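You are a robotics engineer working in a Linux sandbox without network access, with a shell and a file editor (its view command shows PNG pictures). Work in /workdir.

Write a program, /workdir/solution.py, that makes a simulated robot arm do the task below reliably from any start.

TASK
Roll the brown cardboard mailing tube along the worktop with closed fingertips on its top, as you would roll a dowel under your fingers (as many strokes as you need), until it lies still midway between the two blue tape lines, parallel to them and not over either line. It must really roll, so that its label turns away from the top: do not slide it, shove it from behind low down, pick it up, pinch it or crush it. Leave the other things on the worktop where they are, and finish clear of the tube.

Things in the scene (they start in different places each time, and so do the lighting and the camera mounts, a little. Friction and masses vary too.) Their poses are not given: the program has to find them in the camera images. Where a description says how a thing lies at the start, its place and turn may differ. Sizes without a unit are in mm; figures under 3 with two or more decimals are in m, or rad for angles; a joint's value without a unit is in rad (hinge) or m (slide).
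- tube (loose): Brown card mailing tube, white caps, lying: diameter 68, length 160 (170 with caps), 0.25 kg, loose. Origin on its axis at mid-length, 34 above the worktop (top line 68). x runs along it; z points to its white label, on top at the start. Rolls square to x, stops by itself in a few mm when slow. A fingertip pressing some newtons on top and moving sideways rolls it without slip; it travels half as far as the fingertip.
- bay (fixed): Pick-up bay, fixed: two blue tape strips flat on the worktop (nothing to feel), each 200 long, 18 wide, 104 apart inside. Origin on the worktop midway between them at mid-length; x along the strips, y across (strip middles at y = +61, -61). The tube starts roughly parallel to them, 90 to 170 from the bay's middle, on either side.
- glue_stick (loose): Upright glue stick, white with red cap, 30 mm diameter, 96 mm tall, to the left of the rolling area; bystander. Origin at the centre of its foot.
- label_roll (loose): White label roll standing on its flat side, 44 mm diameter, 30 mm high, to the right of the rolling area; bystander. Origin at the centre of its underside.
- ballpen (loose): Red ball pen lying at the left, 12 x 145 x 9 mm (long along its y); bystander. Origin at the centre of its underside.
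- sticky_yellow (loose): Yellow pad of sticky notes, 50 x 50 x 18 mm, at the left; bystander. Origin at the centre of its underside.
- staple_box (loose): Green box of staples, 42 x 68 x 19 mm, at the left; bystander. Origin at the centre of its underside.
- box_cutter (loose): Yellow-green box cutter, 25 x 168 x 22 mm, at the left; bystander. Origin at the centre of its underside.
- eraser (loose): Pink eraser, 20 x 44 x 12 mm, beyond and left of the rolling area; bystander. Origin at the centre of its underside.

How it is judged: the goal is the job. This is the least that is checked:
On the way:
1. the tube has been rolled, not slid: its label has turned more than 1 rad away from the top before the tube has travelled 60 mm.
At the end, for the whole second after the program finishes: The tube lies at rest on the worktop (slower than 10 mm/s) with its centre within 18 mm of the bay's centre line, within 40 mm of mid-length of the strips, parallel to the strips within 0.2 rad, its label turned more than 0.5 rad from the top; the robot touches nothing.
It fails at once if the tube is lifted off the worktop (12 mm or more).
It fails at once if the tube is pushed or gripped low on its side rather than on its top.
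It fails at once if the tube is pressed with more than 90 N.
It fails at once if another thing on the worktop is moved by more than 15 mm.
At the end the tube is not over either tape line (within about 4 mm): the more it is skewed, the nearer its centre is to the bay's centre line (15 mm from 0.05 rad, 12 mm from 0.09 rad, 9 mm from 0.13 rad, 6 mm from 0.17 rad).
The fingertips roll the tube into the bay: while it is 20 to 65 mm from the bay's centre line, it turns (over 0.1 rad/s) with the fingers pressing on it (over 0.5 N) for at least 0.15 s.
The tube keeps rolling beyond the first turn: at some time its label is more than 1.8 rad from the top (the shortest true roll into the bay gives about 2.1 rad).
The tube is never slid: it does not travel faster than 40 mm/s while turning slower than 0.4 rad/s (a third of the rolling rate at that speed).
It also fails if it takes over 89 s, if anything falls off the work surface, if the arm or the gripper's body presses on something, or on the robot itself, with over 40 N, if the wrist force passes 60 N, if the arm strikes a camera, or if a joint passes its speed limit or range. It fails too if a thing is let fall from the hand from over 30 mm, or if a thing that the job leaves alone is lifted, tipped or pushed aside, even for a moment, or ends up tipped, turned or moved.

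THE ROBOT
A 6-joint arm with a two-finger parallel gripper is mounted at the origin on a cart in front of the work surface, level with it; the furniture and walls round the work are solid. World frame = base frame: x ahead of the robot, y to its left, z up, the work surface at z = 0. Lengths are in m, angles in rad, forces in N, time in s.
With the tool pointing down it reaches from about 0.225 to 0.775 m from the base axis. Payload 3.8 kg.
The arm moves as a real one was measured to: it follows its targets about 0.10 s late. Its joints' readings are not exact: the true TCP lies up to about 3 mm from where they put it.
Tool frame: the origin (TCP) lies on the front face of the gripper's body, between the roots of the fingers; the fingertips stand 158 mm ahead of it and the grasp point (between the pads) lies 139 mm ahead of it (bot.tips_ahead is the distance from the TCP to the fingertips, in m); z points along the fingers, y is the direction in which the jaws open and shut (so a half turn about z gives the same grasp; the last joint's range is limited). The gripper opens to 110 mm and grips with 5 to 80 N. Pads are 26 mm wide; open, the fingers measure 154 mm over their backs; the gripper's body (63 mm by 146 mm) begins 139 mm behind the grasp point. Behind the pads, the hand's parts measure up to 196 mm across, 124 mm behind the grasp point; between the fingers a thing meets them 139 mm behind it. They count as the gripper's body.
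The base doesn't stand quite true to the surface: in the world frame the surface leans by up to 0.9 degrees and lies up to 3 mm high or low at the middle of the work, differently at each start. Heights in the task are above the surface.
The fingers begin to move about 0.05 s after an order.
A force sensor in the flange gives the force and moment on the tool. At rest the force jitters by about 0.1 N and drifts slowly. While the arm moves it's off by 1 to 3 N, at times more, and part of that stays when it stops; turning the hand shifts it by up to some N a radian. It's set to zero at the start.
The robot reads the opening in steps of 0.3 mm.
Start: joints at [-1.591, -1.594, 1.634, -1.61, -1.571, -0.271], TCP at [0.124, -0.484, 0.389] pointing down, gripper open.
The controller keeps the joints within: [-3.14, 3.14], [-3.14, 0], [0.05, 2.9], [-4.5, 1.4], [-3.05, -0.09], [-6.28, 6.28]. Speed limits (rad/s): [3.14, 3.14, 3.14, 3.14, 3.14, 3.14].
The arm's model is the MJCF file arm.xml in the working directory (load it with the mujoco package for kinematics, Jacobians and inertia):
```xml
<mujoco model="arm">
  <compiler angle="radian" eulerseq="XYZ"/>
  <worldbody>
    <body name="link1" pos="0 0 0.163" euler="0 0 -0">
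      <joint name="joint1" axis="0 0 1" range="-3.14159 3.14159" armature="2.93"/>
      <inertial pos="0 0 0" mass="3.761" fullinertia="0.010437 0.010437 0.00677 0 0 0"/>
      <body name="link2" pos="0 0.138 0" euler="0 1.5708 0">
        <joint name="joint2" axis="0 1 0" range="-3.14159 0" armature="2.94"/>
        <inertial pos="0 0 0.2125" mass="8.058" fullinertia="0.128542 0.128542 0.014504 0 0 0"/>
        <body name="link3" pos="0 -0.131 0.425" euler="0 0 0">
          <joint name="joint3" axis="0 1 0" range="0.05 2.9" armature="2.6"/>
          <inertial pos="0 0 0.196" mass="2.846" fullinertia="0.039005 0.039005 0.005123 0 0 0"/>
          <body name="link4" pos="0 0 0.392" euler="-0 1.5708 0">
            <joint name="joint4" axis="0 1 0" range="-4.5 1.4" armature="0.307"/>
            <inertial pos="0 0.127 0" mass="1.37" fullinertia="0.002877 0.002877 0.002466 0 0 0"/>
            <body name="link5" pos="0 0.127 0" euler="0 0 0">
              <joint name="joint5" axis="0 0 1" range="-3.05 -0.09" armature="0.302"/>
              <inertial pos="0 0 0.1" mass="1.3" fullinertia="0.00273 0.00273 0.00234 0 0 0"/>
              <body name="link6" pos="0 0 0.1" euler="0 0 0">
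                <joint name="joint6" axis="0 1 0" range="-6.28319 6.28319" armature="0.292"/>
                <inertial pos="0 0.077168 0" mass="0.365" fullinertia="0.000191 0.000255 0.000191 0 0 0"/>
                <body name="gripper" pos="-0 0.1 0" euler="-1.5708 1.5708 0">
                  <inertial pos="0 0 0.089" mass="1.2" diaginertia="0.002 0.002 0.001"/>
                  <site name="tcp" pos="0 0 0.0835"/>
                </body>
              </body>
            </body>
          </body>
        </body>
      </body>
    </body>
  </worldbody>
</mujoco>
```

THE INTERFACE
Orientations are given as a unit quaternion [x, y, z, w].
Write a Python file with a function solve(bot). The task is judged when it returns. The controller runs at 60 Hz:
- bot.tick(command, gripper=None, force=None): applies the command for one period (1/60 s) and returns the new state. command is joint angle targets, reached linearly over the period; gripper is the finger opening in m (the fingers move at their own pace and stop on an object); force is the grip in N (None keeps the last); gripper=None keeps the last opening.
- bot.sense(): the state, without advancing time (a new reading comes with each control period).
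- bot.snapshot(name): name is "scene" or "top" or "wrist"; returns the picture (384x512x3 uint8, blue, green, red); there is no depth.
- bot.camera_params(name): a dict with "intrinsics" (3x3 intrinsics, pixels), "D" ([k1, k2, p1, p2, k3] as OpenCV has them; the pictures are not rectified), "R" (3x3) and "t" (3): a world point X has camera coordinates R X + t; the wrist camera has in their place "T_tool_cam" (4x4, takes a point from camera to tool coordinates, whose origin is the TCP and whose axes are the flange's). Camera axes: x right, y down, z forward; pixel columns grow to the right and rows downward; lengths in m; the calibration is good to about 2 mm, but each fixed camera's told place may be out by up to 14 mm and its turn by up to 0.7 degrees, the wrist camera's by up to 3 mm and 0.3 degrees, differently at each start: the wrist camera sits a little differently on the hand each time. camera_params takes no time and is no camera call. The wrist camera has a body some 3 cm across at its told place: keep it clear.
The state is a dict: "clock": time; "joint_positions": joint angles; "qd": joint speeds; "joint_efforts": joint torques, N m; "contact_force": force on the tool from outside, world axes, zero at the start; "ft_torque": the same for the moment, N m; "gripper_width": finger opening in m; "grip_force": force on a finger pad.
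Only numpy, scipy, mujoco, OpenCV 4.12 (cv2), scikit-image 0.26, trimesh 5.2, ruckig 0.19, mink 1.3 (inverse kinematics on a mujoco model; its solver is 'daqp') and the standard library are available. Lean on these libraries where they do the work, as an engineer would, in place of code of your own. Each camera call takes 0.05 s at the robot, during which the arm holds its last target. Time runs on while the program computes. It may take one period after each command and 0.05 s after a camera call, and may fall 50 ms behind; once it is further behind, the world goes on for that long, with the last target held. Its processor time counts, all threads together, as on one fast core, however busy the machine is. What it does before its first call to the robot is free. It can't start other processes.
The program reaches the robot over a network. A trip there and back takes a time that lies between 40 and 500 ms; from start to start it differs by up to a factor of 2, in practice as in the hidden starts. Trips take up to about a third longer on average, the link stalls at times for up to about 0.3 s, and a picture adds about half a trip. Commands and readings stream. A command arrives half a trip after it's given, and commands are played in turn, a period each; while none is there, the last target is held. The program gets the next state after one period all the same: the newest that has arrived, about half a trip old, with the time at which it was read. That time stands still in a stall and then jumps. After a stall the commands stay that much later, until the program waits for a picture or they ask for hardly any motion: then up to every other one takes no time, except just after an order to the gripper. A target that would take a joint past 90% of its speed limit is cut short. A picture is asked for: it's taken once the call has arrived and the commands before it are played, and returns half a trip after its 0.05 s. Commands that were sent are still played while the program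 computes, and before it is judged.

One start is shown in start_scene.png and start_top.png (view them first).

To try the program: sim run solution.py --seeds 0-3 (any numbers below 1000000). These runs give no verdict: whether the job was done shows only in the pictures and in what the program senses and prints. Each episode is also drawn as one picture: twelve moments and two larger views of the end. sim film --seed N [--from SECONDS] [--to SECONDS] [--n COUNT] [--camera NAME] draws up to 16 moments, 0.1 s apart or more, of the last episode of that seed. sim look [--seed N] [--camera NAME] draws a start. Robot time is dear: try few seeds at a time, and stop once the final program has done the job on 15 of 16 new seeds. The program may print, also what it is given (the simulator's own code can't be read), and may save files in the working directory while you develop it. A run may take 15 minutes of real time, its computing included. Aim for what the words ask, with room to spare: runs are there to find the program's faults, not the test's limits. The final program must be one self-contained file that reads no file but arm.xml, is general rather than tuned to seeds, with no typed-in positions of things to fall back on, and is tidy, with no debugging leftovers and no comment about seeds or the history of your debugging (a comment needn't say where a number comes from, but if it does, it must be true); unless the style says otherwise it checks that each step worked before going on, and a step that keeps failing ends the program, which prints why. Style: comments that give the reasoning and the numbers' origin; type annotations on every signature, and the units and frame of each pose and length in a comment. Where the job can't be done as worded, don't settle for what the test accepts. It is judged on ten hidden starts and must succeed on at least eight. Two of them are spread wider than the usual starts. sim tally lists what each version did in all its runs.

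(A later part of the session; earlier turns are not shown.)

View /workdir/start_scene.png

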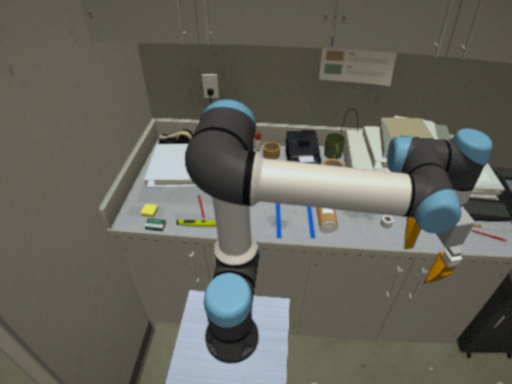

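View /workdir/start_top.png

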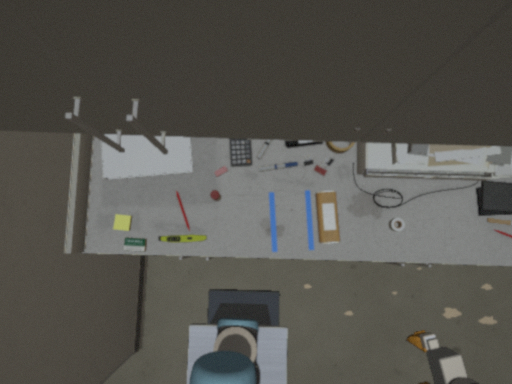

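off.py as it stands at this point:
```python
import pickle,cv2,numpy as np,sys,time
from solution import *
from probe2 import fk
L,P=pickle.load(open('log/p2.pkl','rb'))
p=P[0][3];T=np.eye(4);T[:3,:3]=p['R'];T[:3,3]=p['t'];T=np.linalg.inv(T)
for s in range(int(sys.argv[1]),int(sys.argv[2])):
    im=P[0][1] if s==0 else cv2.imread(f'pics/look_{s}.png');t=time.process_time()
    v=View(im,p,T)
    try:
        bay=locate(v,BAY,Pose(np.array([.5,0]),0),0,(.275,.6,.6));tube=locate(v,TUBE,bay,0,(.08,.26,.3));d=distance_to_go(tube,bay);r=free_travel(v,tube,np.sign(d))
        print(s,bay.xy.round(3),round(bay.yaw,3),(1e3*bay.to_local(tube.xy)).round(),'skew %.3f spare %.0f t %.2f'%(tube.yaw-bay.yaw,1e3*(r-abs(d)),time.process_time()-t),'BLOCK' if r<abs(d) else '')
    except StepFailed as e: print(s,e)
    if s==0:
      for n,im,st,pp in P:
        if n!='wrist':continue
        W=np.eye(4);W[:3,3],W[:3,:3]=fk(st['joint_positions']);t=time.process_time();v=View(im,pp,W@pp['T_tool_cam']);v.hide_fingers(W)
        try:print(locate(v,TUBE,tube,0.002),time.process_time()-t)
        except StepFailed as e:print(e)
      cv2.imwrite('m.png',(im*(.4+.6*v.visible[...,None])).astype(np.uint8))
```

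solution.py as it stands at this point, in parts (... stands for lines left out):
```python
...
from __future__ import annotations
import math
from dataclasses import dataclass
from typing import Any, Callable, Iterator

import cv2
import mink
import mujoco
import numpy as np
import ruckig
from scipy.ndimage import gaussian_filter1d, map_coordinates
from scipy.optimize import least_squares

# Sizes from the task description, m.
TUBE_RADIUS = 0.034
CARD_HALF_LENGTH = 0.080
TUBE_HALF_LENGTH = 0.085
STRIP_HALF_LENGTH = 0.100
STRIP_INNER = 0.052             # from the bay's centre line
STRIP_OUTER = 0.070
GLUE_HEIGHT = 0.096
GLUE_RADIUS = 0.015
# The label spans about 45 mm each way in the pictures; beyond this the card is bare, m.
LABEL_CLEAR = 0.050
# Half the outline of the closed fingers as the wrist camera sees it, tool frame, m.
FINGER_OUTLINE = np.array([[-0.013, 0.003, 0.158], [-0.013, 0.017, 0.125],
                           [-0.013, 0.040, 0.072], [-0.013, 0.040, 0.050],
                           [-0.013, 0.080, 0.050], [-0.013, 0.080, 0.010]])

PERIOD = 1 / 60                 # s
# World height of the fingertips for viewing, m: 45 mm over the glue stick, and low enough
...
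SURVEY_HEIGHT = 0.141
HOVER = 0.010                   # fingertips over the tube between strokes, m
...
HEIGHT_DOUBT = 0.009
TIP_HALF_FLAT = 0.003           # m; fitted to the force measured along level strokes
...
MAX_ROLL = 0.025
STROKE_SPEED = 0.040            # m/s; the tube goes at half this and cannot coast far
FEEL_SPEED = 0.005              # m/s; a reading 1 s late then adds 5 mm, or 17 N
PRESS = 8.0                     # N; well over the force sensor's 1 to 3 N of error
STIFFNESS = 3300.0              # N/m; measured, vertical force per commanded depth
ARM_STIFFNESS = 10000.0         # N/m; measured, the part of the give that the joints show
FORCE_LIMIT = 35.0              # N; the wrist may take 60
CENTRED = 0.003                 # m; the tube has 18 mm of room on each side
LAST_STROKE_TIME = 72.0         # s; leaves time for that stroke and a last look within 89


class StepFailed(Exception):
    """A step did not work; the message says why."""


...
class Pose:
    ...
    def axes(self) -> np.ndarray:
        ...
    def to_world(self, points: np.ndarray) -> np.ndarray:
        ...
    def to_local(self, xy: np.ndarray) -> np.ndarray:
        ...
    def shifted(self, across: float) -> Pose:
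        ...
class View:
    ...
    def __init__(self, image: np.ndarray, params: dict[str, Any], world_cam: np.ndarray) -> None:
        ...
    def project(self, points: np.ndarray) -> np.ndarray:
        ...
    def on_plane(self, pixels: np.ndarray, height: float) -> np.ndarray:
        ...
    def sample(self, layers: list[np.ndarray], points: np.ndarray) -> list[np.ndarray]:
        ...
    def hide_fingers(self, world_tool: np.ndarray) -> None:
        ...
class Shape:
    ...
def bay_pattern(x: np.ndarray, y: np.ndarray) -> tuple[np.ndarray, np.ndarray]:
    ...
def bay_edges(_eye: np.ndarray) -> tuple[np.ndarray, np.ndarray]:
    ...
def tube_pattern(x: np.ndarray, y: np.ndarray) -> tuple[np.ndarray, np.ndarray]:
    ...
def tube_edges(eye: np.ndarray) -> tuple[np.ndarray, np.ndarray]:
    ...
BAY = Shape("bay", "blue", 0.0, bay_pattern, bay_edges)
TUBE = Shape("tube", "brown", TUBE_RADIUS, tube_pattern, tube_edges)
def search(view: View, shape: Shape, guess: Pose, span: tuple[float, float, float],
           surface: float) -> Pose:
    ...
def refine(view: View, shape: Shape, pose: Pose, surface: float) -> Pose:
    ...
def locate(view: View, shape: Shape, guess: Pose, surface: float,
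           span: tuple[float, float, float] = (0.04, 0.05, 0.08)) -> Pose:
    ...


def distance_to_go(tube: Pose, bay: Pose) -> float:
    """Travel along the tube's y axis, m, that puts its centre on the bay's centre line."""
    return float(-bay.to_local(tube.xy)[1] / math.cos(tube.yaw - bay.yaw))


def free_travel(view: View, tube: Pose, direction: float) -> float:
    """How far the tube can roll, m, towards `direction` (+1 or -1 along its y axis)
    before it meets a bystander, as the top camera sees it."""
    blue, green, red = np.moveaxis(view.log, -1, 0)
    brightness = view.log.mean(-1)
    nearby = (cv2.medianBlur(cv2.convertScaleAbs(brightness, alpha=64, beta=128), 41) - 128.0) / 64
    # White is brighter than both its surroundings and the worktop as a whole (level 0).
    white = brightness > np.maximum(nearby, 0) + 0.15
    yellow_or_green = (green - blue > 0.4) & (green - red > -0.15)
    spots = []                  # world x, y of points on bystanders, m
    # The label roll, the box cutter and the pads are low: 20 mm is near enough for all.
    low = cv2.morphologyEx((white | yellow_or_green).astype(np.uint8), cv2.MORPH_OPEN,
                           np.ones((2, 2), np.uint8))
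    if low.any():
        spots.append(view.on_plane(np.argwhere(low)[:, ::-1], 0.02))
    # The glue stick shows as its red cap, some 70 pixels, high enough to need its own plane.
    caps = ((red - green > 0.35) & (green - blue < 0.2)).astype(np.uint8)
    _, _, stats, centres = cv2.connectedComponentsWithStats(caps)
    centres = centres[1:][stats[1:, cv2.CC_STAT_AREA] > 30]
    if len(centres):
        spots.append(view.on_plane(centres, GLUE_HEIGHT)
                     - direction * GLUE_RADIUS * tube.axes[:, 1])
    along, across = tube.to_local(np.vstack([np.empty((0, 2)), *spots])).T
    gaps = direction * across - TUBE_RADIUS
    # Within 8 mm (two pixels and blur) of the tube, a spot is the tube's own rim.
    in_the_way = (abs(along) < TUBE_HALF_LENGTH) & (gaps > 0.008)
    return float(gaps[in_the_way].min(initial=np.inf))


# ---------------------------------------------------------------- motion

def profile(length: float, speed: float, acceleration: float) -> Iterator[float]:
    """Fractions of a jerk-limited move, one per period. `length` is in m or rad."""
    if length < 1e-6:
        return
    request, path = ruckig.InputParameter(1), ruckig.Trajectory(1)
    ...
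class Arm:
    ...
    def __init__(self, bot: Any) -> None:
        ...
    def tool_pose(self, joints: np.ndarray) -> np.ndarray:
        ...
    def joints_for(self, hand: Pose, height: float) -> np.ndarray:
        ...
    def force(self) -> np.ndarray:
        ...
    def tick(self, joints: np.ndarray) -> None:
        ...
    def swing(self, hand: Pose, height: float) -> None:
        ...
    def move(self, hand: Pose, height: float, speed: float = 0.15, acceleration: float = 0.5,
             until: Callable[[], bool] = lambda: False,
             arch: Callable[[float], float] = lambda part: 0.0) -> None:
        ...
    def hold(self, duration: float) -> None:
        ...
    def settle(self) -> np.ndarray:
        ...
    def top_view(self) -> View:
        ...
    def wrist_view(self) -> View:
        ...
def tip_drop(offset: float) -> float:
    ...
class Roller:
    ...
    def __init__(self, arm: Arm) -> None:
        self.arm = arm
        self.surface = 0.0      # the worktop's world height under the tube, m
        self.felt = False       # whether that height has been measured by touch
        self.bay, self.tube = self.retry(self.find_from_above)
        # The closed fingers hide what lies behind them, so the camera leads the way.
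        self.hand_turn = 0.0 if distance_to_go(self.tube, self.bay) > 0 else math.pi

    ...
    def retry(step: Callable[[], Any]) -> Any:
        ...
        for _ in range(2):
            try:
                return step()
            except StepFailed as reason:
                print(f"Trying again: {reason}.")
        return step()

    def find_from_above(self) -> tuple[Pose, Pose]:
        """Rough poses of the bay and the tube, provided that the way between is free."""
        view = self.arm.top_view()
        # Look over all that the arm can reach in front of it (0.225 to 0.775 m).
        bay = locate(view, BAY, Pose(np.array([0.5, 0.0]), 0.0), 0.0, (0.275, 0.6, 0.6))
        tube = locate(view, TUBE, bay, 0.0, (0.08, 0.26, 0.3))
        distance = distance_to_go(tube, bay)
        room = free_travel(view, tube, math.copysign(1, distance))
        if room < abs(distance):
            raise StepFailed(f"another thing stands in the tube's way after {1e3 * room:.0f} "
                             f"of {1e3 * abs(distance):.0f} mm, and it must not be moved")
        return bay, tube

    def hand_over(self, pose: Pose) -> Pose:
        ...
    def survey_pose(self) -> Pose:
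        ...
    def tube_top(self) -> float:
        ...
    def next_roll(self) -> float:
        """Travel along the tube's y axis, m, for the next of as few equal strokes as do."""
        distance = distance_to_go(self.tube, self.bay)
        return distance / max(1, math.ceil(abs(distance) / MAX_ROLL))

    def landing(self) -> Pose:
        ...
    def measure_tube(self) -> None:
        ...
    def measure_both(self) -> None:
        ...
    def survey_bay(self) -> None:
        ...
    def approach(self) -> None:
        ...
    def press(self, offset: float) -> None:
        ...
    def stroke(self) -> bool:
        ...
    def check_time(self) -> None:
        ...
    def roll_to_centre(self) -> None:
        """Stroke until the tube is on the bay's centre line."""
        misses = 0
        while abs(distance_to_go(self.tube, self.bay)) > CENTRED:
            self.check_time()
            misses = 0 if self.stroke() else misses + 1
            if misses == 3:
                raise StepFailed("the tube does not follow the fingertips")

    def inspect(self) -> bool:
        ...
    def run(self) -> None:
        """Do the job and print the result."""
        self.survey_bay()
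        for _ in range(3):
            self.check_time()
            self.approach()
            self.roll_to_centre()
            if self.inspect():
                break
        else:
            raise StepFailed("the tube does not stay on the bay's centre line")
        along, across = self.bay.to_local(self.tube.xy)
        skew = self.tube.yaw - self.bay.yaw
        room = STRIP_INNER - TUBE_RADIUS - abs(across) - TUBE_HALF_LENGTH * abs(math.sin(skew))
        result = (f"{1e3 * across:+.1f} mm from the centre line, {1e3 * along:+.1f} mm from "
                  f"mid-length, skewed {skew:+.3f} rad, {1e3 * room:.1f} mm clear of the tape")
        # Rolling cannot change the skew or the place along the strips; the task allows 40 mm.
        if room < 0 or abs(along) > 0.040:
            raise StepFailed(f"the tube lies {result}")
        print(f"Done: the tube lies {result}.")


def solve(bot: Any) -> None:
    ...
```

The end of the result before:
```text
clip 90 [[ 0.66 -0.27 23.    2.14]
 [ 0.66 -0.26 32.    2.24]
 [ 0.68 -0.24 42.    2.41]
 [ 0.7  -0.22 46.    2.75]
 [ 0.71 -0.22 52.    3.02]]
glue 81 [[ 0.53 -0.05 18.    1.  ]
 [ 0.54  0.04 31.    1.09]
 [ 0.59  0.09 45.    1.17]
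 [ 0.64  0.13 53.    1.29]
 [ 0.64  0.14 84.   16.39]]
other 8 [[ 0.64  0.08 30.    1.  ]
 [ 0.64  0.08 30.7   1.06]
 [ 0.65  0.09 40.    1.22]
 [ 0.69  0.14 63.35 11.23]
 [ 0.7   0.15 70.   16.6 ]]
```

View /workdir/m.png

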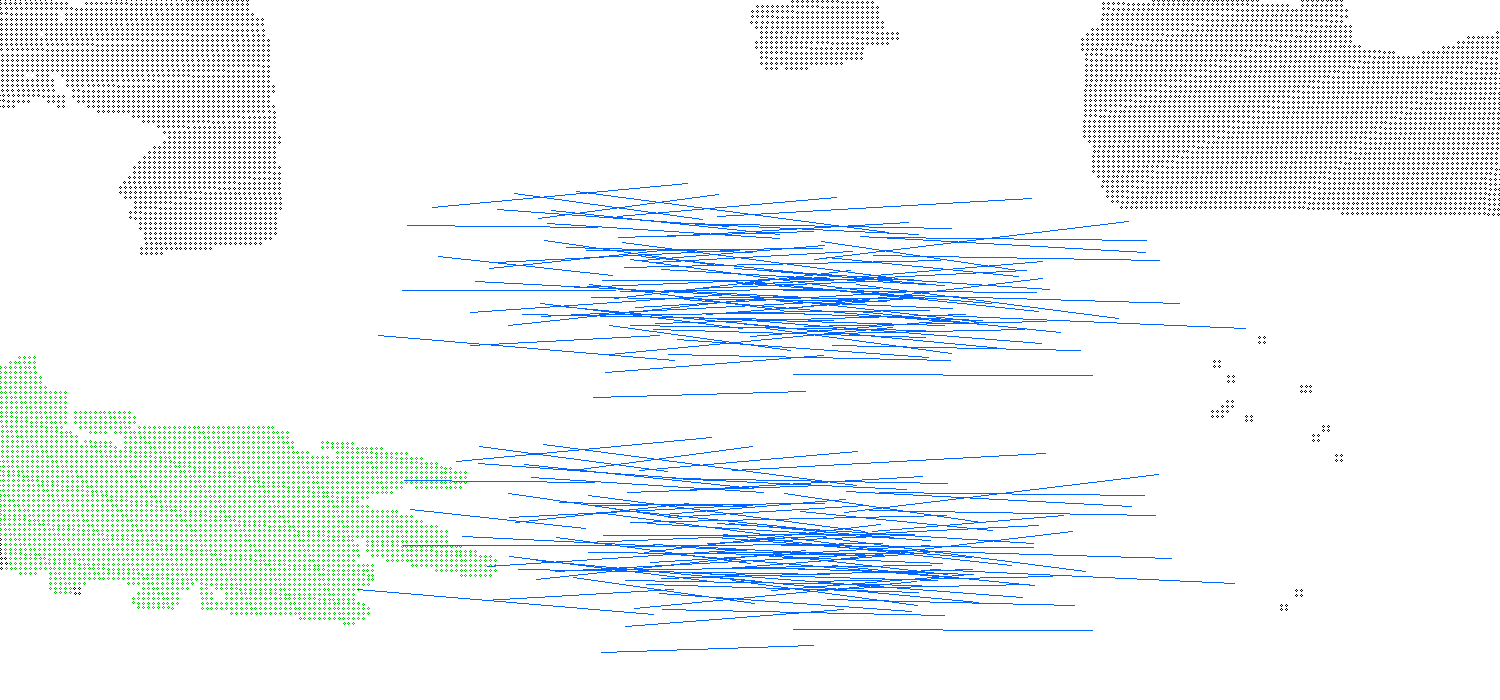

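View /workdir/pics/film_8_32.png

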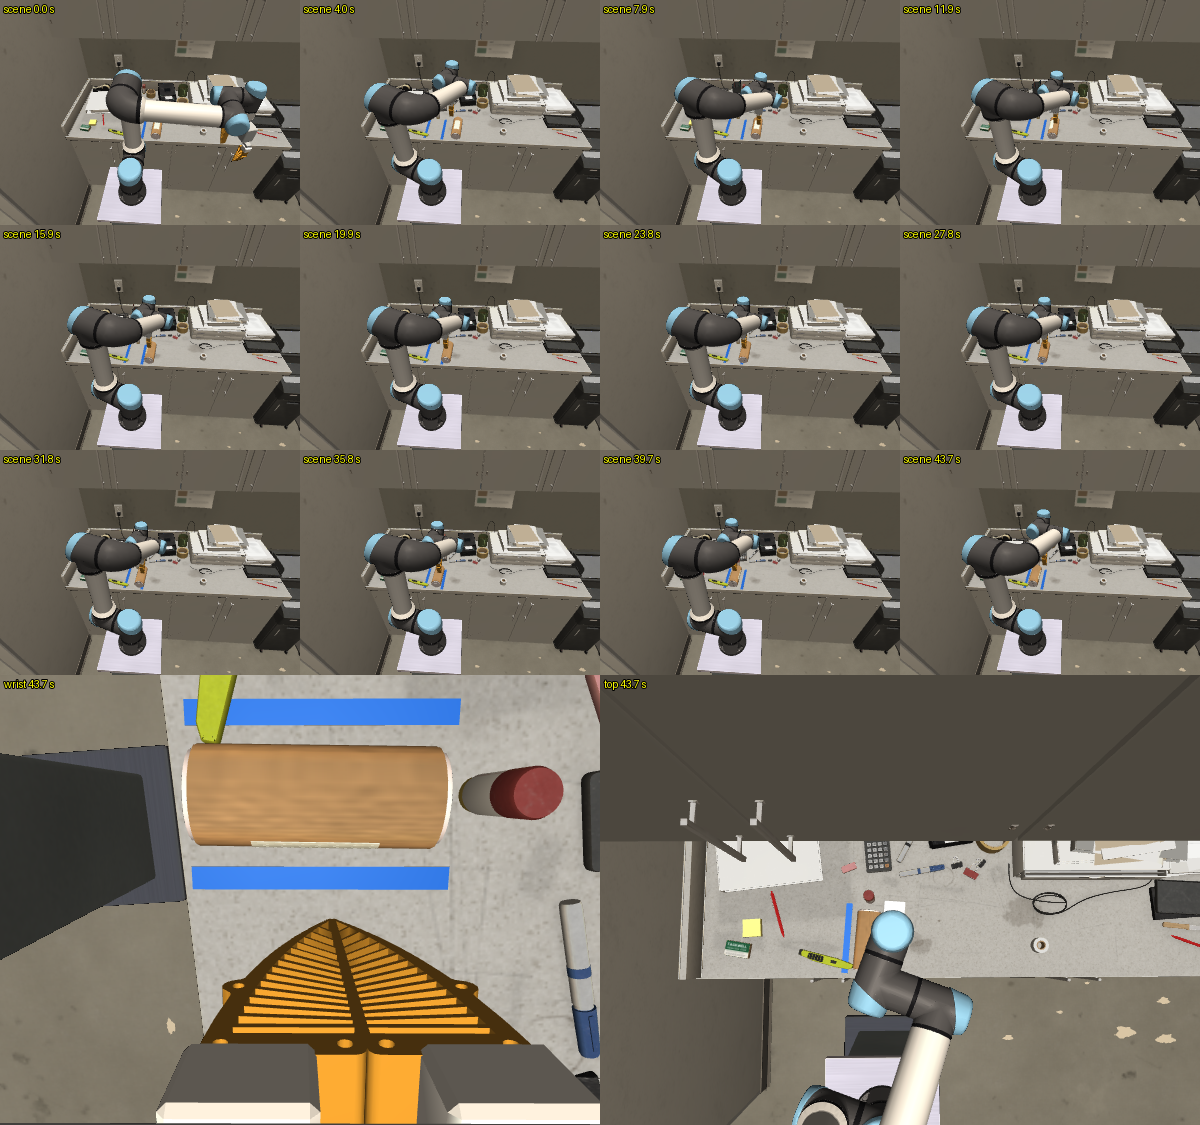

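```bash
cd /workdir; python - <<'E'
s=open('solution.py').read()
a=s.index('def free_travel');b=s.index('# ---------------------------------------------------------------- motion')
s=s[:a]+'''def ring_score(view: View) -> np.ndarray:
    """Per pixel, how much brighter (log units) a ring of the label roll's size is than
    both its hole and each side of its surroundings."""
    pixel = (view.eye[2] - LABEL_ROLL_HEIGHT) / view.intrinsics[0, 0]       # m
    x, y = np.mgrid[-12:13, -12:13] * pixel / LABEL_ROLL_RADIUS
    radius = np.hypot(x, y)
    around = (radius > 1.15) & (radius < 1.6)
    ring, *darker = (cv2.filter2D(view.log.mean(-1), -1, mask / mask.sum()) for mask in (
        (radius > 0.6) & (radius < 0.95), radius < 0.35,
        around & (x > 0), around & (x < 0), around & (y > 0), around & (y < 0)))
    return ring - np.max(darker, axis=0)


def bystanders(view: View) -> np.ndarray:
    """Discs that cover the loose things in a top picture: rows of world x, y, radius, m."""
    blue, green, red = np.moveaxis(view.log, -1, 0)
    discs = [np.empty((0, 3))]

    def add(pixels: np.ndarray, height: float, radius: float) -> None:
        """Add things seen at (row, column) `pixels`; `height` and `radius` are in m."""
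        if len(pixels):
            xy = view.on_plane(pixels[:, ::-1], height)
            discs.append(np.c_[xy, np.full(len(xy), radius)])

    # Box cutter, sticky notes and staple box are yellow or green and about 20 mm high.
    add(np.argwhere(binary_opening((green - blue > 0.4) & (green - red > -0.15),
                                   np.ones((2, 2)))), 0.02, 0.0)
    add(peak_local_max(ring_score(view), min_distance=6, threshold_abs=0.04),
        LABEL_ROLL_HEIGHT, LABEL_ROLL_RADIUS)
    for blob in regionprops(label((red - green > 0.35) & (green - blue < 0.2))):
        # The one round red thing is the glue stick's cap; pen and eraser lie flat.
        if blob.area > 15 and blob.axis_major_length < 1.7 * blob.axis_minor_length:
            add(np.array([blob.centroid]), GLUE_HEIGHT, GLUE_RADIUS)
        elif blob.area > 15:
            add(np.array([blob.centroid]), 0.01, 0.0)
    return np.vstack(discs)


def free_travel(view: View, tube: Pose, direction: float) -> float:
    """How far the tube can roll, m, towards `direction` (+1 or -1 along its y axis)
    before it meets a bystander in this top picture."""
    discs = bystanders(view)
    along, across = tube.to_local(discs[:, :2]).T
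    ahead = direction * across - TUBE_RADIUS
    # A pixel is over 3 mm: a smaller overlap with the tube's end cannot be told from none,
    # and what shows within 8 mm of its side is its own blurred rim.
    in_the_way = (abs(along) < TUBE_HALF_LENGTH + discs[:, 2] - 0.003) & (ahead > 0.008)
    return float((ahead - discs[:, 2])[in_the_way].min(initial=np.inf))


'''+s[b:]
s=s.replace("GLUE_RADIUS = 0.015\n","GLUE_RADIUS = 0.015\nLABEL_ROLL_HEIGHT = 0.030\nLABEL_ROLL_RADIUS = 0.022\n")
s=s.replace("import gaussian_filter1d,","import binary_opening, gaussian_filter1d,").replace("import least_squares\n","import least_squares\nfrom skimage.feature import peak_local_max\nfrom skimage.measure import label, regionprops\n")
open('solution.py','w').write(s)
E
python - <<'E'
import cv2,numpy as np,pickle
from solution import *
L,P=pickle.load(open('log/p2.pkl','rb'))
p=P[0][3];T=np.eye(4);T[:3,:3]=p['R'];T[:3,3]=p['t'];T=np.linalg.inv(T);A=[]
for s in range(1,91):
    v=View(cv2.imread(f'pics/look_{s}.png'),p,T);r=ring_score(v);pk=peak_local_max(r,min_distance=6,threshold_abs=-.02);xy=v.on_plane(pk[:,::-1],.03)
    m=(xy[:,0]>.36)&(xy[:,0]<.68)&(xy[:,1]<.2)&(xy[:,1]>-.65);sc=r[tuple(pk[m].T)];A.append([*sc[:2],*xy[m][0],*xy[m][1]])
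np.set_printoptions(precision=3,suppress=True);print(np.percentile(A,[0,5,25,50,95,100],axis=0))
E
python off.py 1 91 | awk '/BLOCK|tube|bay/ || ($(NF-2)+0<40 && $(NF-2)!="inf")'
```

```text
[[ 0.078  0.021  0.391 -0.553  0.365 -0.509]
 [ 0.084  0.03   0.421 -0.537  0.536 -0.49 ]
 [ 0.092  0.053  0.464 -0.501  0.574 -0.476]
 [ 0.101  0.062  0.491 -0.476  0.591 -0.462]
 [ 0.177  0.089  0.571 -0.429  0.617 -0.379]
 [ 0.22   0.113  0.604 -0.421  0.676  0.076]]
7 [ 0.559 -0.022] -0.041 [  2. 101.] skew 0.032 spare -24 t 0.16 BLOCK
31 [ 0.506 -0.436] -0.009 [ -2. 162.] skew -0.035 spare -51 t 0.16 BLOCK
32 [0.492 0.065] -0.07 [  -6. -158.] skew -0.013 spare 6 t 0.17 
35 [ 0.55  -0.372] 0.08 [  6. 169.] skew 0.039 spare -91 t 0.16 BLOCK
37 [ 0.485 -0.335] 0.023 [  3. 132.] skew -0.045 spare 0 t 0.18 
45 [ 0.493 -0.184] 0.074 [   1. -107.] skew 0.008 spare -116 t 0.15 BLOCK
48 [0.483 0.006] 0.059 [   3. -101.] skew -0.004 spare 24 t 0.15 
64 [ 0.517 -0.393] -0.043 [ -5. 163.] skew 0.013 spare 9 t 0.19 
68 [0.515 0.053] -0.001 [   7. -114.] skew 0.003 spare -35 t 0.16 BLOCK
72 [ 0.518 -0.351] -0.082 [ -4. 141.] skew -0.047 spare -95 t 0.16 BLOCK
78 [ 0.507 -0.142] 0.067 [  1. 144.] skew 0.040 spare -141 t 0.19 BLOCK
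82 [ 0.504 -0.108] -0.085 [  0. 108.] skew -0.036 spare -114 t 0.18 BLOCK
89 [ 0.526 -0.24 ] -0.099 [-0. 97.] skew 0.015 spare 28 t 0.16
```

```bash
cd /workdir; python - <<'E'
import cv2,numpy as np,pickle
from solution import *
L,P=pickle.load(open('log/p2.pkl','rb'))
p=P[0][3];T=np.eye(4);T[:3,:3]=p['R'];T[:3,3]=p['t'];T=np.linalg.inv(T);out=[]
for s in (31,35,37,45,64,72,78,82):
    im=cv2.imread(f'pics/look_{s}.png');v=View(im,p,T);r=ring_score(v);t=cv2.resize(im[150:270,230:430],None,fx=2.4,fy=2.4,interpolation=cv2.INTER_CUBIC)
    for a,b in peak_local_max(r,min_distance=6,threshold_abs=.04):
        q=(int((b-230)*2.4),int((a-150)*2.4));cv2.circle(t,q,2,(0,0,255));cv2.putText(t,'%.2f'%r[a,b],(q[0]-15,q[1]-18),0,.45,(0,0,200),1)
    cv2.putText(t,str(s),(5,25),0,1,(255,255,255),2);out.append(t)
cv2.imwrite('m.png',np.vstack([np.hstack(out[i:i+4]) for i in (0,4)]))
E
```

View /workdir/m.png

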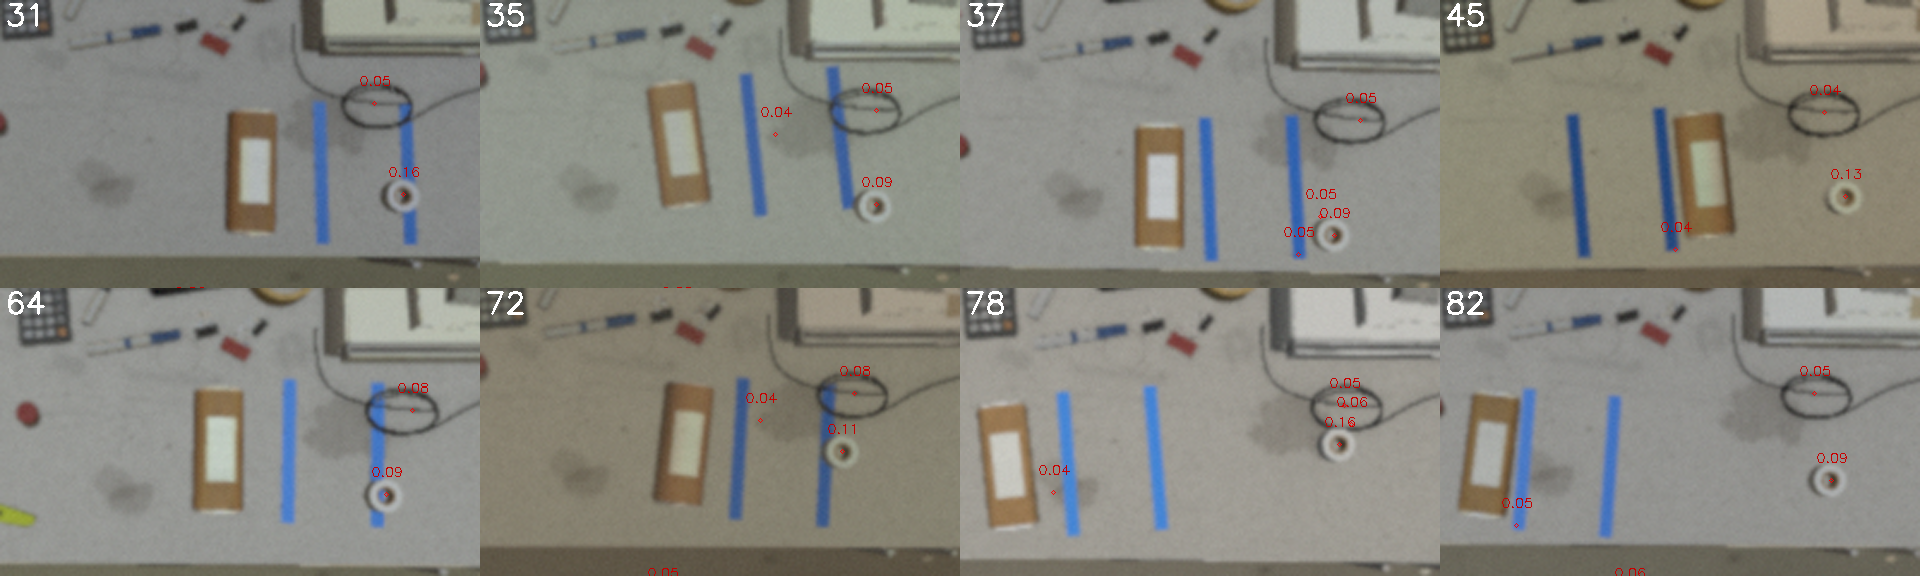

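```bash
cd /workdir; python - <<'E'
s=open('solution.py').read()
def R(a,b,n=1):
    global s
    assert s.count(a)==n,(a,s.count(a))
    s=s.replace(a,b)
R('''    both its hole and each side of its surroundings."""''','''    its hole, each side of its surroundings and the worktop as a whole (level 0)."""''')
R("ring - np.max(darker, axis=0)","ring - np.max(darker, axis=0, initial=0.0)")
R('''    add(peak_local_max(ring_score(view), min_distance=6, threshold_abs=0.04),''','''    # There is one label roll; it scores about 0.1, stains and tape ends up to 0.05.
    add(peak_local_max(ring_score(view), threshold_abs=0.06, num_peaks=1),''')
R('''LAST_STROKE_TIME =''','''BYSTANDER_GAP = 0.004           # m; a little over one pixel of the top camera
# The most the tube may stop short of the centre line for a bystander, m: its 18 mm of
# room, less CENTRED and the 4 mm that a skew of 0.05 rad takes at its ends.
MAX_SHORT = 0.011
LAST_STROKE_TIME =''')
R('''        self.bay, self.tube = self.retry(self.find_from_above)
''','''        # `aim` is where the tube is to lie, as y in the bay's frame, m.
        self.bay, self.tube, self.aim = self.retry(self.find_from_above)
''')
R('''-> tuple[Pose, Pose]:
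        """Rough poses of the bay and the tube, provided that the way between is free."""''','''-> tuple[Pose, Pose, float]:
        """Rough poses of the bay and the tube, and the y in the bay's frame (m) nearest
        the centre line that the tube can reach without touching anything."""''')
R('''        if room < abs(distance):
''','''        short = max(abs(distance) + BYSTANDER_GAP - room, 0.0)
        if short > MAX_SHORT:
''')
R('''        return bay, tube
''','''        if short > 0:
            print(f"Another thing reaches into the bay: stopping {1e3 * short:.0f} mm short.")
        return bay, tube, -math.copysign(short, distance)

    def to_go(self) -> float:
        """The travel still needed along the tube's y axis, m."""
        return distance_to_go(self.tube, self.bay.shifted(self.aim))
''')
R("distance_to_go(self.tube, self.bay)","self.to_go()",5)
R('''"""Stroke until the tube is on the bay's centre line."""''','''"""Stroke until the tube is where it is to lie."""''')
R('''"the tube does not stay on the bay's centre line"''','''"the tube does not stay in its place in the bay"''')
open('solution.py','w').write(s)
E
python - <<'E'
import cv2,numpy as np,pickle
from solution import *
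L,P=pickle.load(open('log/p2.pkl','rb'))
p=P[0][3];T=np.eye(4);T[:3,:3]=p['R'];T[:3,3]=p['t'];T=np.linalg.inv(T);A=[];bad=[]
for s in range(1,91):
    v=View(cv2.imread(f'pics/look_{s}.png'),p,T);r=ring_score(v);pk=peak_local_max(r,min_distance=6,threshold_abs=0.0);xy=v.on_plane(pk[:,::-1],.03)
    m=(xy[:,0]>.36)&(xy[:,0]<.68)&(xy[:,1]<.2)&(xy[:,1]>-.65);sc=np.r_[r[tuple(pk[m].T)],0,0];A.append([*sc[:2],*xy[0]])
    if not m[0]:bad.append((s,xy[0].round(2),r[tuple(pk[0])].round(2),sc[0].round(2)))
np.set_printoptions(precision=3,suppress=True);print(np.percentile(A,[0,5,25,50,95,100],axis=0),len(bad),bad[:12])
E
python off.py 1 91 | awk '/BLOCK|tube|bay/ || ($(NF-2)+0<40 && $(NF-2)!="inf")'
```

```text
[[ 0.077  0.008  0.148 -0.6  ]
 [ 0.083  0.01   0.419 -0.541]
 [ 0.091  0.016  0.464 -0.503]
 [ 0.097  0.024  0.491 -0.476]
 [ 0.124  0.033  0.571 -0.429]
 [ 0.148  0.036  0.604 -0.421]] 1 [(24, array([ 0.15, -0.6 ]), np.float32(0.09), np.float32(0.08))]
7 [ 0.559 -0.022] -0.041 [  2. 101.] skew 0.032 spare -24 t 0.16 BLOCK
31 [ 0.506 -0.436] -0.009 [ -2. 162.] skew -0.035 spare -12 t 0.16 BLOCK
32 [0.492 0.065] -0.07 [  -6. -158.] skew -0.013 spare 6 t 0.18 
48 [0.483 0.006] 0.059 [   3. -101.] skew -0.004 spare 24 t 0.16 
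64 [ 0.517 -0.393] -0.043 [ -5. 163.] skew 0.013 spare 9 t 0.15 
68 [0.515 0.053] -0.001 [   7. -114.] skew 0.003 spare -35 t 0.16 BLOCK
72 [ 0.518 -0.351] -0.082 [ -4. 141.] skew -0.047 spare 18 t 0.16
```

```bash
cd /workdir; python - <<'E'
s=open('solution.py').read()
s=s.replace("# There is one label roll; it scores about 0.1, stains and tape ends up to 0.05.","# The label roll scores 0.08 or more; stains, cables and tape ends stay under 0.04.").replace("threshold_abs=0.06, num_peaks=1","min_distance=6, threshold_abs=0.06")
open('solution.py','w').write(s)
E
python off.py 1 91 | grep -c BLOCK; sim run solution.py --seeds 7,25,31; awk 'length>100' solution.py; python -m pyflakes solution.py
```

```text
3
seed 7: ran (2.18 s, 0.33 s of it while the program computed)
  peaks (forces smoothed over 0.04 s; joint_speed as a share of its limit): {'wrist_N': 0.03, 'joint_speed': 0.0}
  printed:
    Trying again: another thing stands in the tube's way after 74 of 101 mm, and it must not be moved.
    Trying again: another thing stands in the tube's way after 74 of 101 mm, and it must not be moved.
    Stopped: another thing stands in the tube's way after 74 of 101 mm, and it must not be moved.
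seed 25: ran (43.18 s, 0.19 s of it while the program computed)
  peaks (forces smoothed over 0.04 s; joint_speed as a share of its limit): {'wrist_N': 10.58, 'joint_speed': 0.38}
  printed:
    Stroke: rolled +23.0 of +22.2 mm, +132.4 mm to go.
    Stroke: rolled +22.2 of +22.1 mm, +110.1 mm to go.
    Stroke: rolled +22.1 of +22.0 mm, +88.1 mm to go.
    Stroke: rolled +22.6 of +22.0 mm, +65.4 mm to go.
    Stroke: rolled +22.3 of +21.8 mm, +43.1 mm to go.
    Stroke: rolled +21.9 of +21.6 mm, +21.3 mm to go.
    Stroke: rolled +21.5 of +21.3 mm, -0.2 mm to go.
    Done: the tube lies +0.9 mm from the centre line, -11.6 mm from mid-length, skewed +0.028 rad, 14.7 mm clear of the tape.
seed 31: ran (2.04 s, 0.31 s of it while the program computed)
  peaks (forces smoothed over 0.04 s; joint_speed as a share of its limit): {'wrist_N': 0.03, 'joint_speed': 0.0}
  printed:
    Trying again: another thing stands in the tube's way after 154 of 165 mm, and it must not be moved.
    Trying again: another thing stands in the tube's way after 154 of 165 mm, and it must not be moved.
    Stopped: another thing stands in the tube's way after 154 of 165 mm, and it must not be moved.
seed 7 drawn, picture: /workdir/pics/film_11_7.png
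seed 25 drawn, picture: /workdir/pics/film_11_25.png
seed 31 drawn, picture: /workdir/pics/film_11_31.png
3 run
```

```bash
cd /workdir; sim run solution.py --seeds 1000-1007 | tee b1.txt | grep -v "Stroke\|printed\|drawn"; grep Stroke b1.txt | awk '{d=$3-$5; if(d<0)d=-d; if(d>m)m=d} END{print NR, "max dev",m}'
```

```text
seed 1000: ran (44.18 s, 0.11 s of it while the program computed)
  peaks (forces smoothed over 0.04 s; joint_speed as a share of its limit): {'wrist_N': 9.71, 'joint_speed': 0.38}
    Done: the tube lies -1.4 mm from the centre line, +2.6 mm from mid-length, skewed +0.025 rad, 14.5 mm clear of the tape.
seed 1001: ran (43.78 s, 0.16 s of it while the program computed)
  peaks (forces smoothed over 0.04 s; joint_speed as a share of its limit): {'wrist_N': 13.38, 'joint_speed': 0.38}
    Done: the tube lies +0.5 mm from the centre line, -0.5 mm from mid-length, skewed -0.041 rad, 14.0 mm clear of the tape.
seed 1002: ran (37.8 s, 0.13 s of it while the program computed)
  peaks (forces smoothed over 0.04 s; joint_speed as a share of its limit): {'wrist_N': 11.08, 'joint_speed': 0.38}
    Done: the tube lies -0.8 mm from the centre line, -2.3 mm from mid-length, skewed -0.039 rad, 13.9 mm clear of the tape.
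seed 1003: ran (35.41 s, 0.12 s of it while the program computed)
  peaks (forces smoothed over 0.04 s; joint_speed as a share of its limit): {'wrist_N': 12.83, 'joint_speed': 0.38}
    Done: the tube lies +1.1 mm from the centre line, +2.9 mm from mid-length, skewed +0.008 rad, 16.2 mm clear of the tape.
seed 1004: ran (34.18 s, 0.16 s of it while the program computed)
  peaks (forces smoothed over 0.04 s; joint_speed as a share of its limit): {'wrist_N': 12.88, 'joint_speed': 0.38}
    Done: the tube lies +0.7 mm from the centre line, +0.4 mm from mid-length, skewed +0.006 rad, 16.8 mm clear of the tape.
seed 1005: ran (31.32 s, 0.17 s of it while the program computed)
  peaks (forces smoothed over 0.04 s; joint_speed as a share of its limit): {'wrist_N': 8.63, 'joint_speed': 0.38}
    Done: the tube lies +1.1 mm from the centre line, -5.5 mm from mid-length, skewed +0.044 rad, 13.2 mm clear of the tape.
seed 1006: ran (39.43 s, 0.16 s of it while the program computed)
  peaks (forces smoothed over 0.04 s; joint_speed as a share of its limit): {'wrist_N': 9.18, 'joint_speed': 0.38}
    Done: the tube lies -0.6 mm from the centre line, -7.3 mm from mid-length, skewed -0.016 rad, 16.0 mm clear of the tape.
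seed 1007: ran (43.6 s, 0.13 s of it while the program computed)
  peaks (forces smoothed over 0.04 s; joint_speed as a share of its limit): {'wrist_N': 9.01, 'joint_speed': 0.38}
    Done: the tube lies -1.1 mm from the centre line, -0.2 mm from mid-length, skewed -0.032 rad, 14.2 mm clear of the tape.
8 run
47 max dev 0.9
```

```bash
cd /workdir; sim run solution.py --seeds 1008-1015 | tee b2.txt | grep -v "Stroke\|printed\|drawn"; grep Stroke b2.txt | awk '{d=$3-$5; if(d<0)d=-d; if(d>m)m=d} END{print NR, "max dev",m}'; python - <<'E'
import cv2,glob,numpy as np
o=[]
for s in range(1000,1016):
    f=glob.glob(f'pics/film_*_{s}.png')[0];im=cv2.imread(f);t=cv2.resize(im[675:],(660,250),interpolation=cv2.INTER_AREA);cv2.putText(t,str(s),(340,40),0,.8,(255,255,255),2);o.append(t)
o+=[o[0]*0]*2
cv2.imwrite('m.png',np.vstack([np.hstack(o[i:i+3]) for i in range(0,18,3)]))
E
sim tally
```

View /workdir/m.png

```text
seed 1008: ran (33.12 s, 0.17 s of it while the program computed)
  peaks (forces smoothed over 0.04 s; joint_speed as a share of its limit): {'wrist_N': 9.01, 'joint_speed': 0.38}
    Done: the tube lies -1.2 mm from the centre line, -14.0 mm from mid-length, skewed -0.049 rad, 12.7 mm clear of the tape.
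seed 1009: ran (35.93 s, 0.15 s of it while the program computed)
  peaks (forces smoothed over 0.04 s; joint_speed as a share of its limit): {'wrist_N': 14.77, 'joint_speed': 0.38}
    Done: the tube lies +0.4 mm from the centre line, +4.7 mm from mid-length, skewed +0.000 rad, 17.5 mm clear of the tape.
seed 1010: ran (33.66 s, 0.14 s of it while the program computed)
  peaks (forces smoothed over 0.04 s; joint_speed as a share of its limit): {'wrist_N': 9.36, 'joint_speed': 0.38}
    Done: the tube lies -0.8 mm from the centre line, -5.4 mm from mid-length, skewed +0.005 rad, 16.7 mm clear of the tape.
seed 1011: ran (34.83 s, 0.12 s of it while the program computed)
  peaks (forces smoothed over 0.04 s; joint_speed as a share of its limit): {'wrist_N': 8.84, 'joint_speed': 0.38}
    Done: the tube lies -1.0 mm from the centre line, -1.7 mm from mid-length, skewed -0.017 rad, 15.6 mm clear of the tape.
seed 1012: ran (34.28 s, 0.12 s of it while the program computed)
  peaks (forces smoothed over 0.04 s; joint_speed as a share of its limit): {'wrist_N': 11.51, 'joint_speed': 0.38}
    Done: the tube lies +0.8 mm from the centre line, +4.4 mm from mid-length, skewed -0.038 rad, 14.0 mm clear of the tape.
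seed 1013: ran (43.78 s, 0.12 s of it while the program computed)
  peaks (forces smoothed over 0.04 s; joint_speed as a share of its limit): {'wrist_N': 12.14, 'joint_speed': 0.38}
    Done: the tube lies +0.7 mm from the centre line, +2.3 mm from mid-length, skewed +0.006 rad, 16.9 mm clear of the tape.
seed 1014: ran (43.21 s, 0.12 s of it while the program computed)
  peaks (forces smoothed over 0.04 s; joint_speed as a share of its limit): {'wrist_N': 11.65, 'joint_speed': 0.37}
    Done: the tube lies -1.1 mm from the centre line, +1.2 mm from mid-length, skewed +0.014 rad, 15.7 mm clear of the tape.
seed 1015: ran (35.1 s, 0.11 s of it while the program computed)
  peaks (forces smoothed over 0.04 s; joint_speed as a share of its limit): {'wrist_N': 12.67, 'joint_speed': 0.38}
    Done: the tube lies +0.8 mm from the centre line, -8.0 mm from mid-length, skewed +0.049 rad, 13.0 mm clear of the tape.
8 run
44 max dev 0.8
version 1, probe.py: 1 runs, on seeds 0; peak wrist force 0 N, highest fall 0 mm, largest shift of a thing to be left alone 0 mm
version 2, probe2.py: 1 runs, on seeds 0; peak wrist force 5 N, highest fall 0 mm, largest shift of a thing to be left alone 0 mm
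version 3, dev.py: 2 runs, on seeds 0-1; peak wrist force 15 N, highest fall 0 mm, largest shift of a thing to be left alone 0 mm
version 4, dev.py: 4 runs, on seeds 0,6,32,84; peak wrist force 13 N, highest fall 0 mm, largest shift of a thing to be left alone 0 mm
version 5, solution.py as it stands: 19 runs, on seeds 7,25,31,1000-1015; peak wrist force 15 N, highest fall 0 mm, largest shift of a thing to be left alone 0 mm
```

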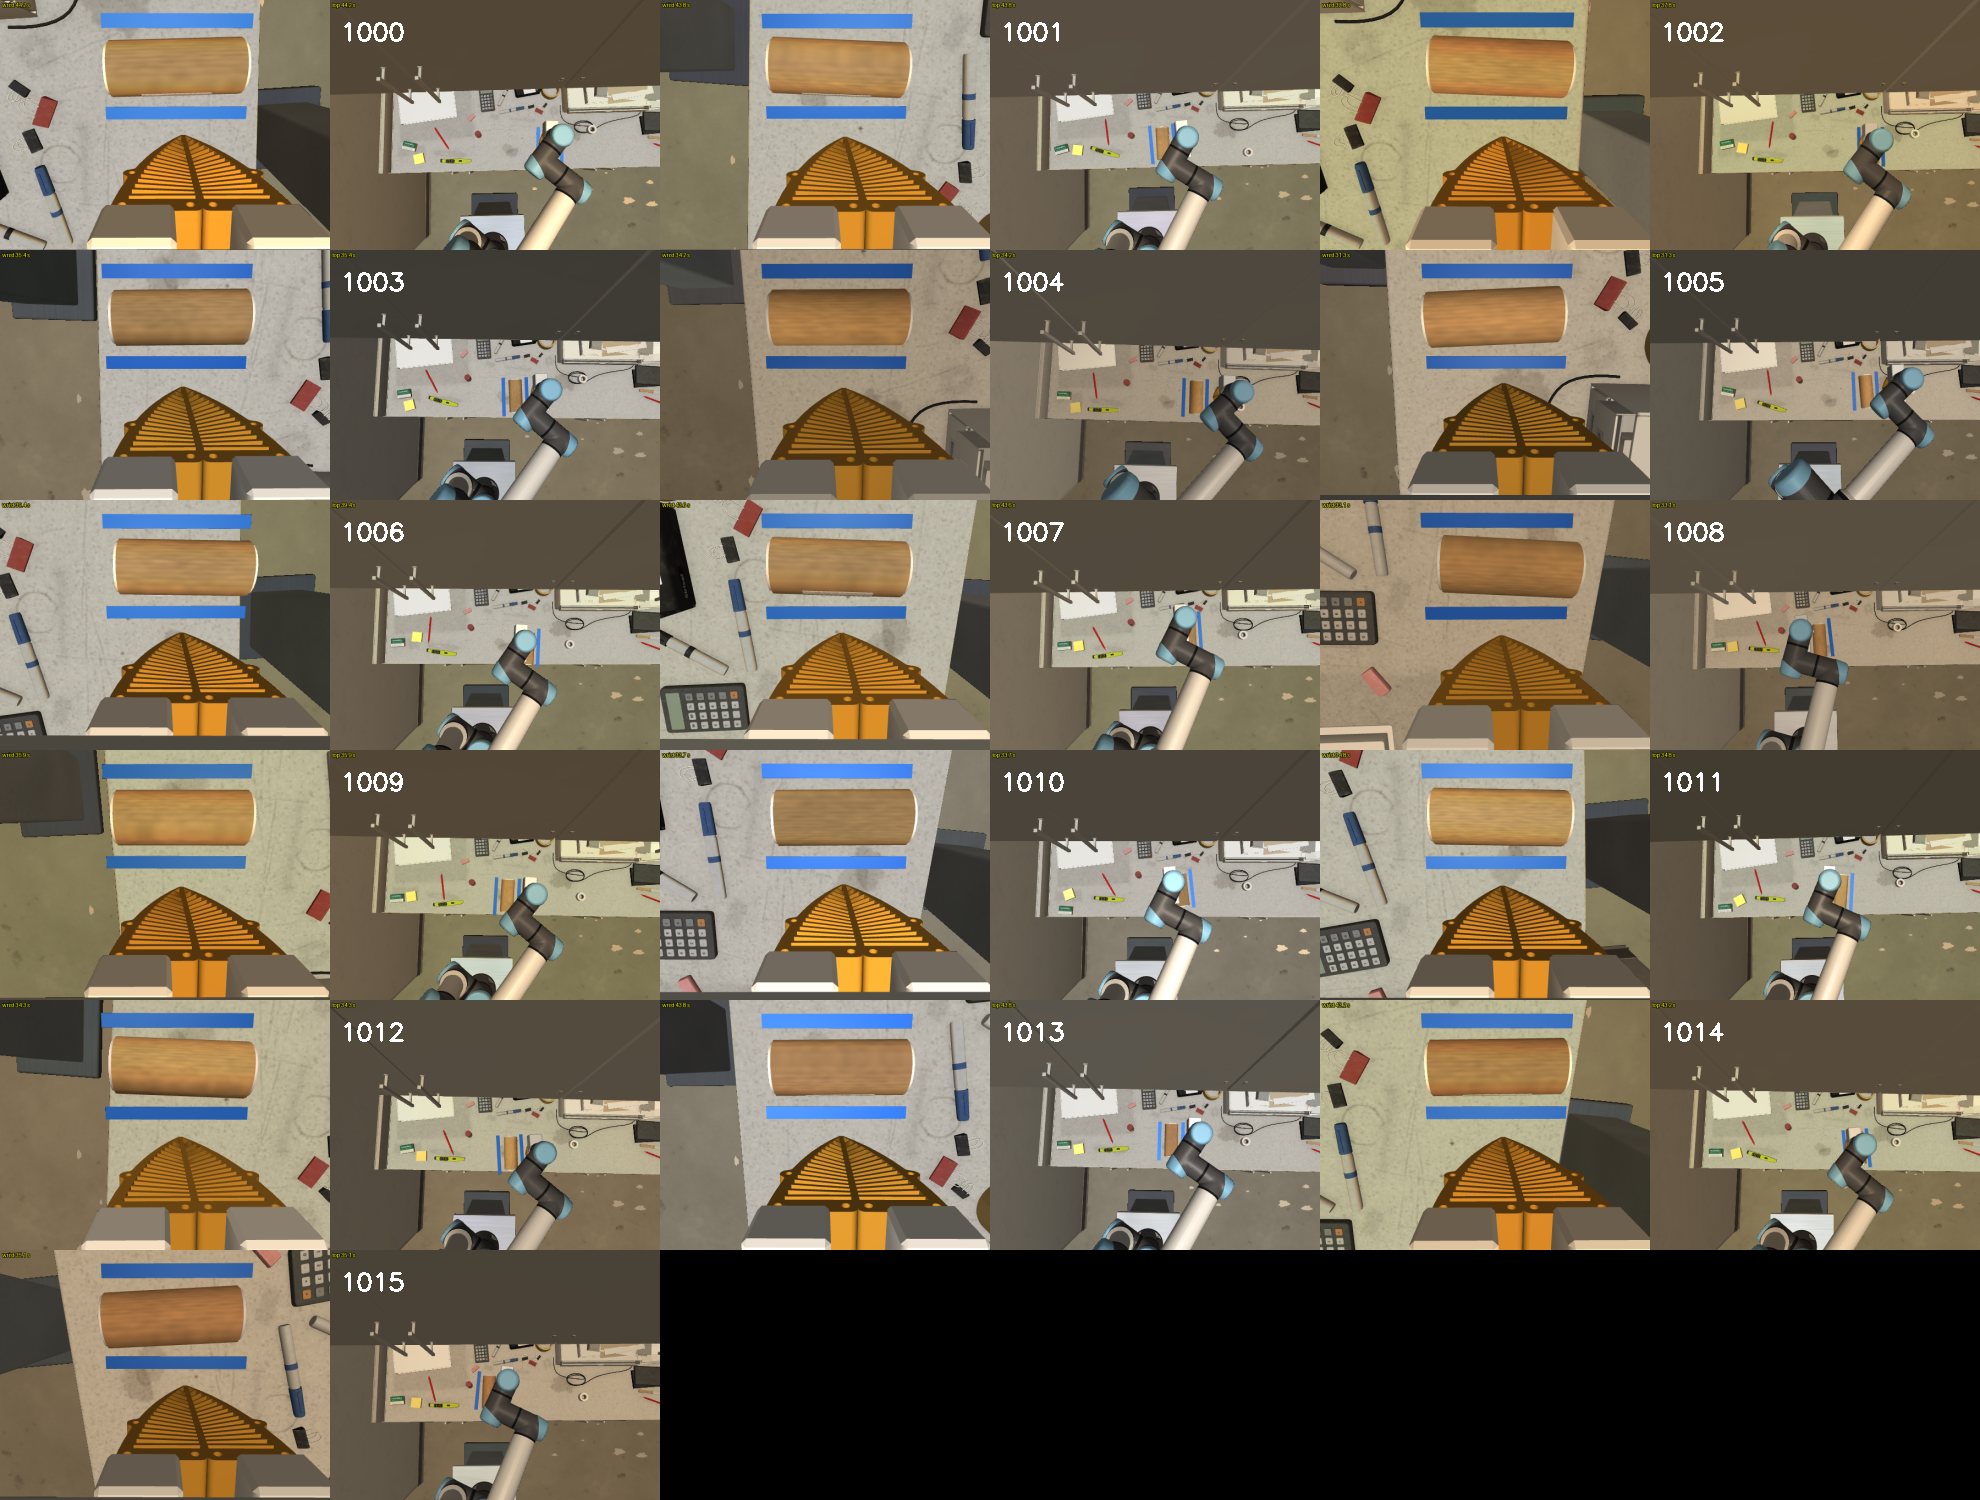

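```bash
cd /workdir; rm -rf probe*.py probe_*.pkl tri.py v.py off.py dbg.py rob.py tail.py dev.py m.png m2.png b1.txt b2.txt log old __pycache__; ls; grep -n -i "seed\|debug" solution.py; sim tally | tail -1
```

```text
arm.xml
pics
solution.py
start_scene.png
start_top.png
version 5, solution.py as it stands: 19 runs, on seeds 7,25,31,1000-1015; peak wrist force 15 N, highest fall 0 mm, largest shift of a thing to be left alone 0 mm
```

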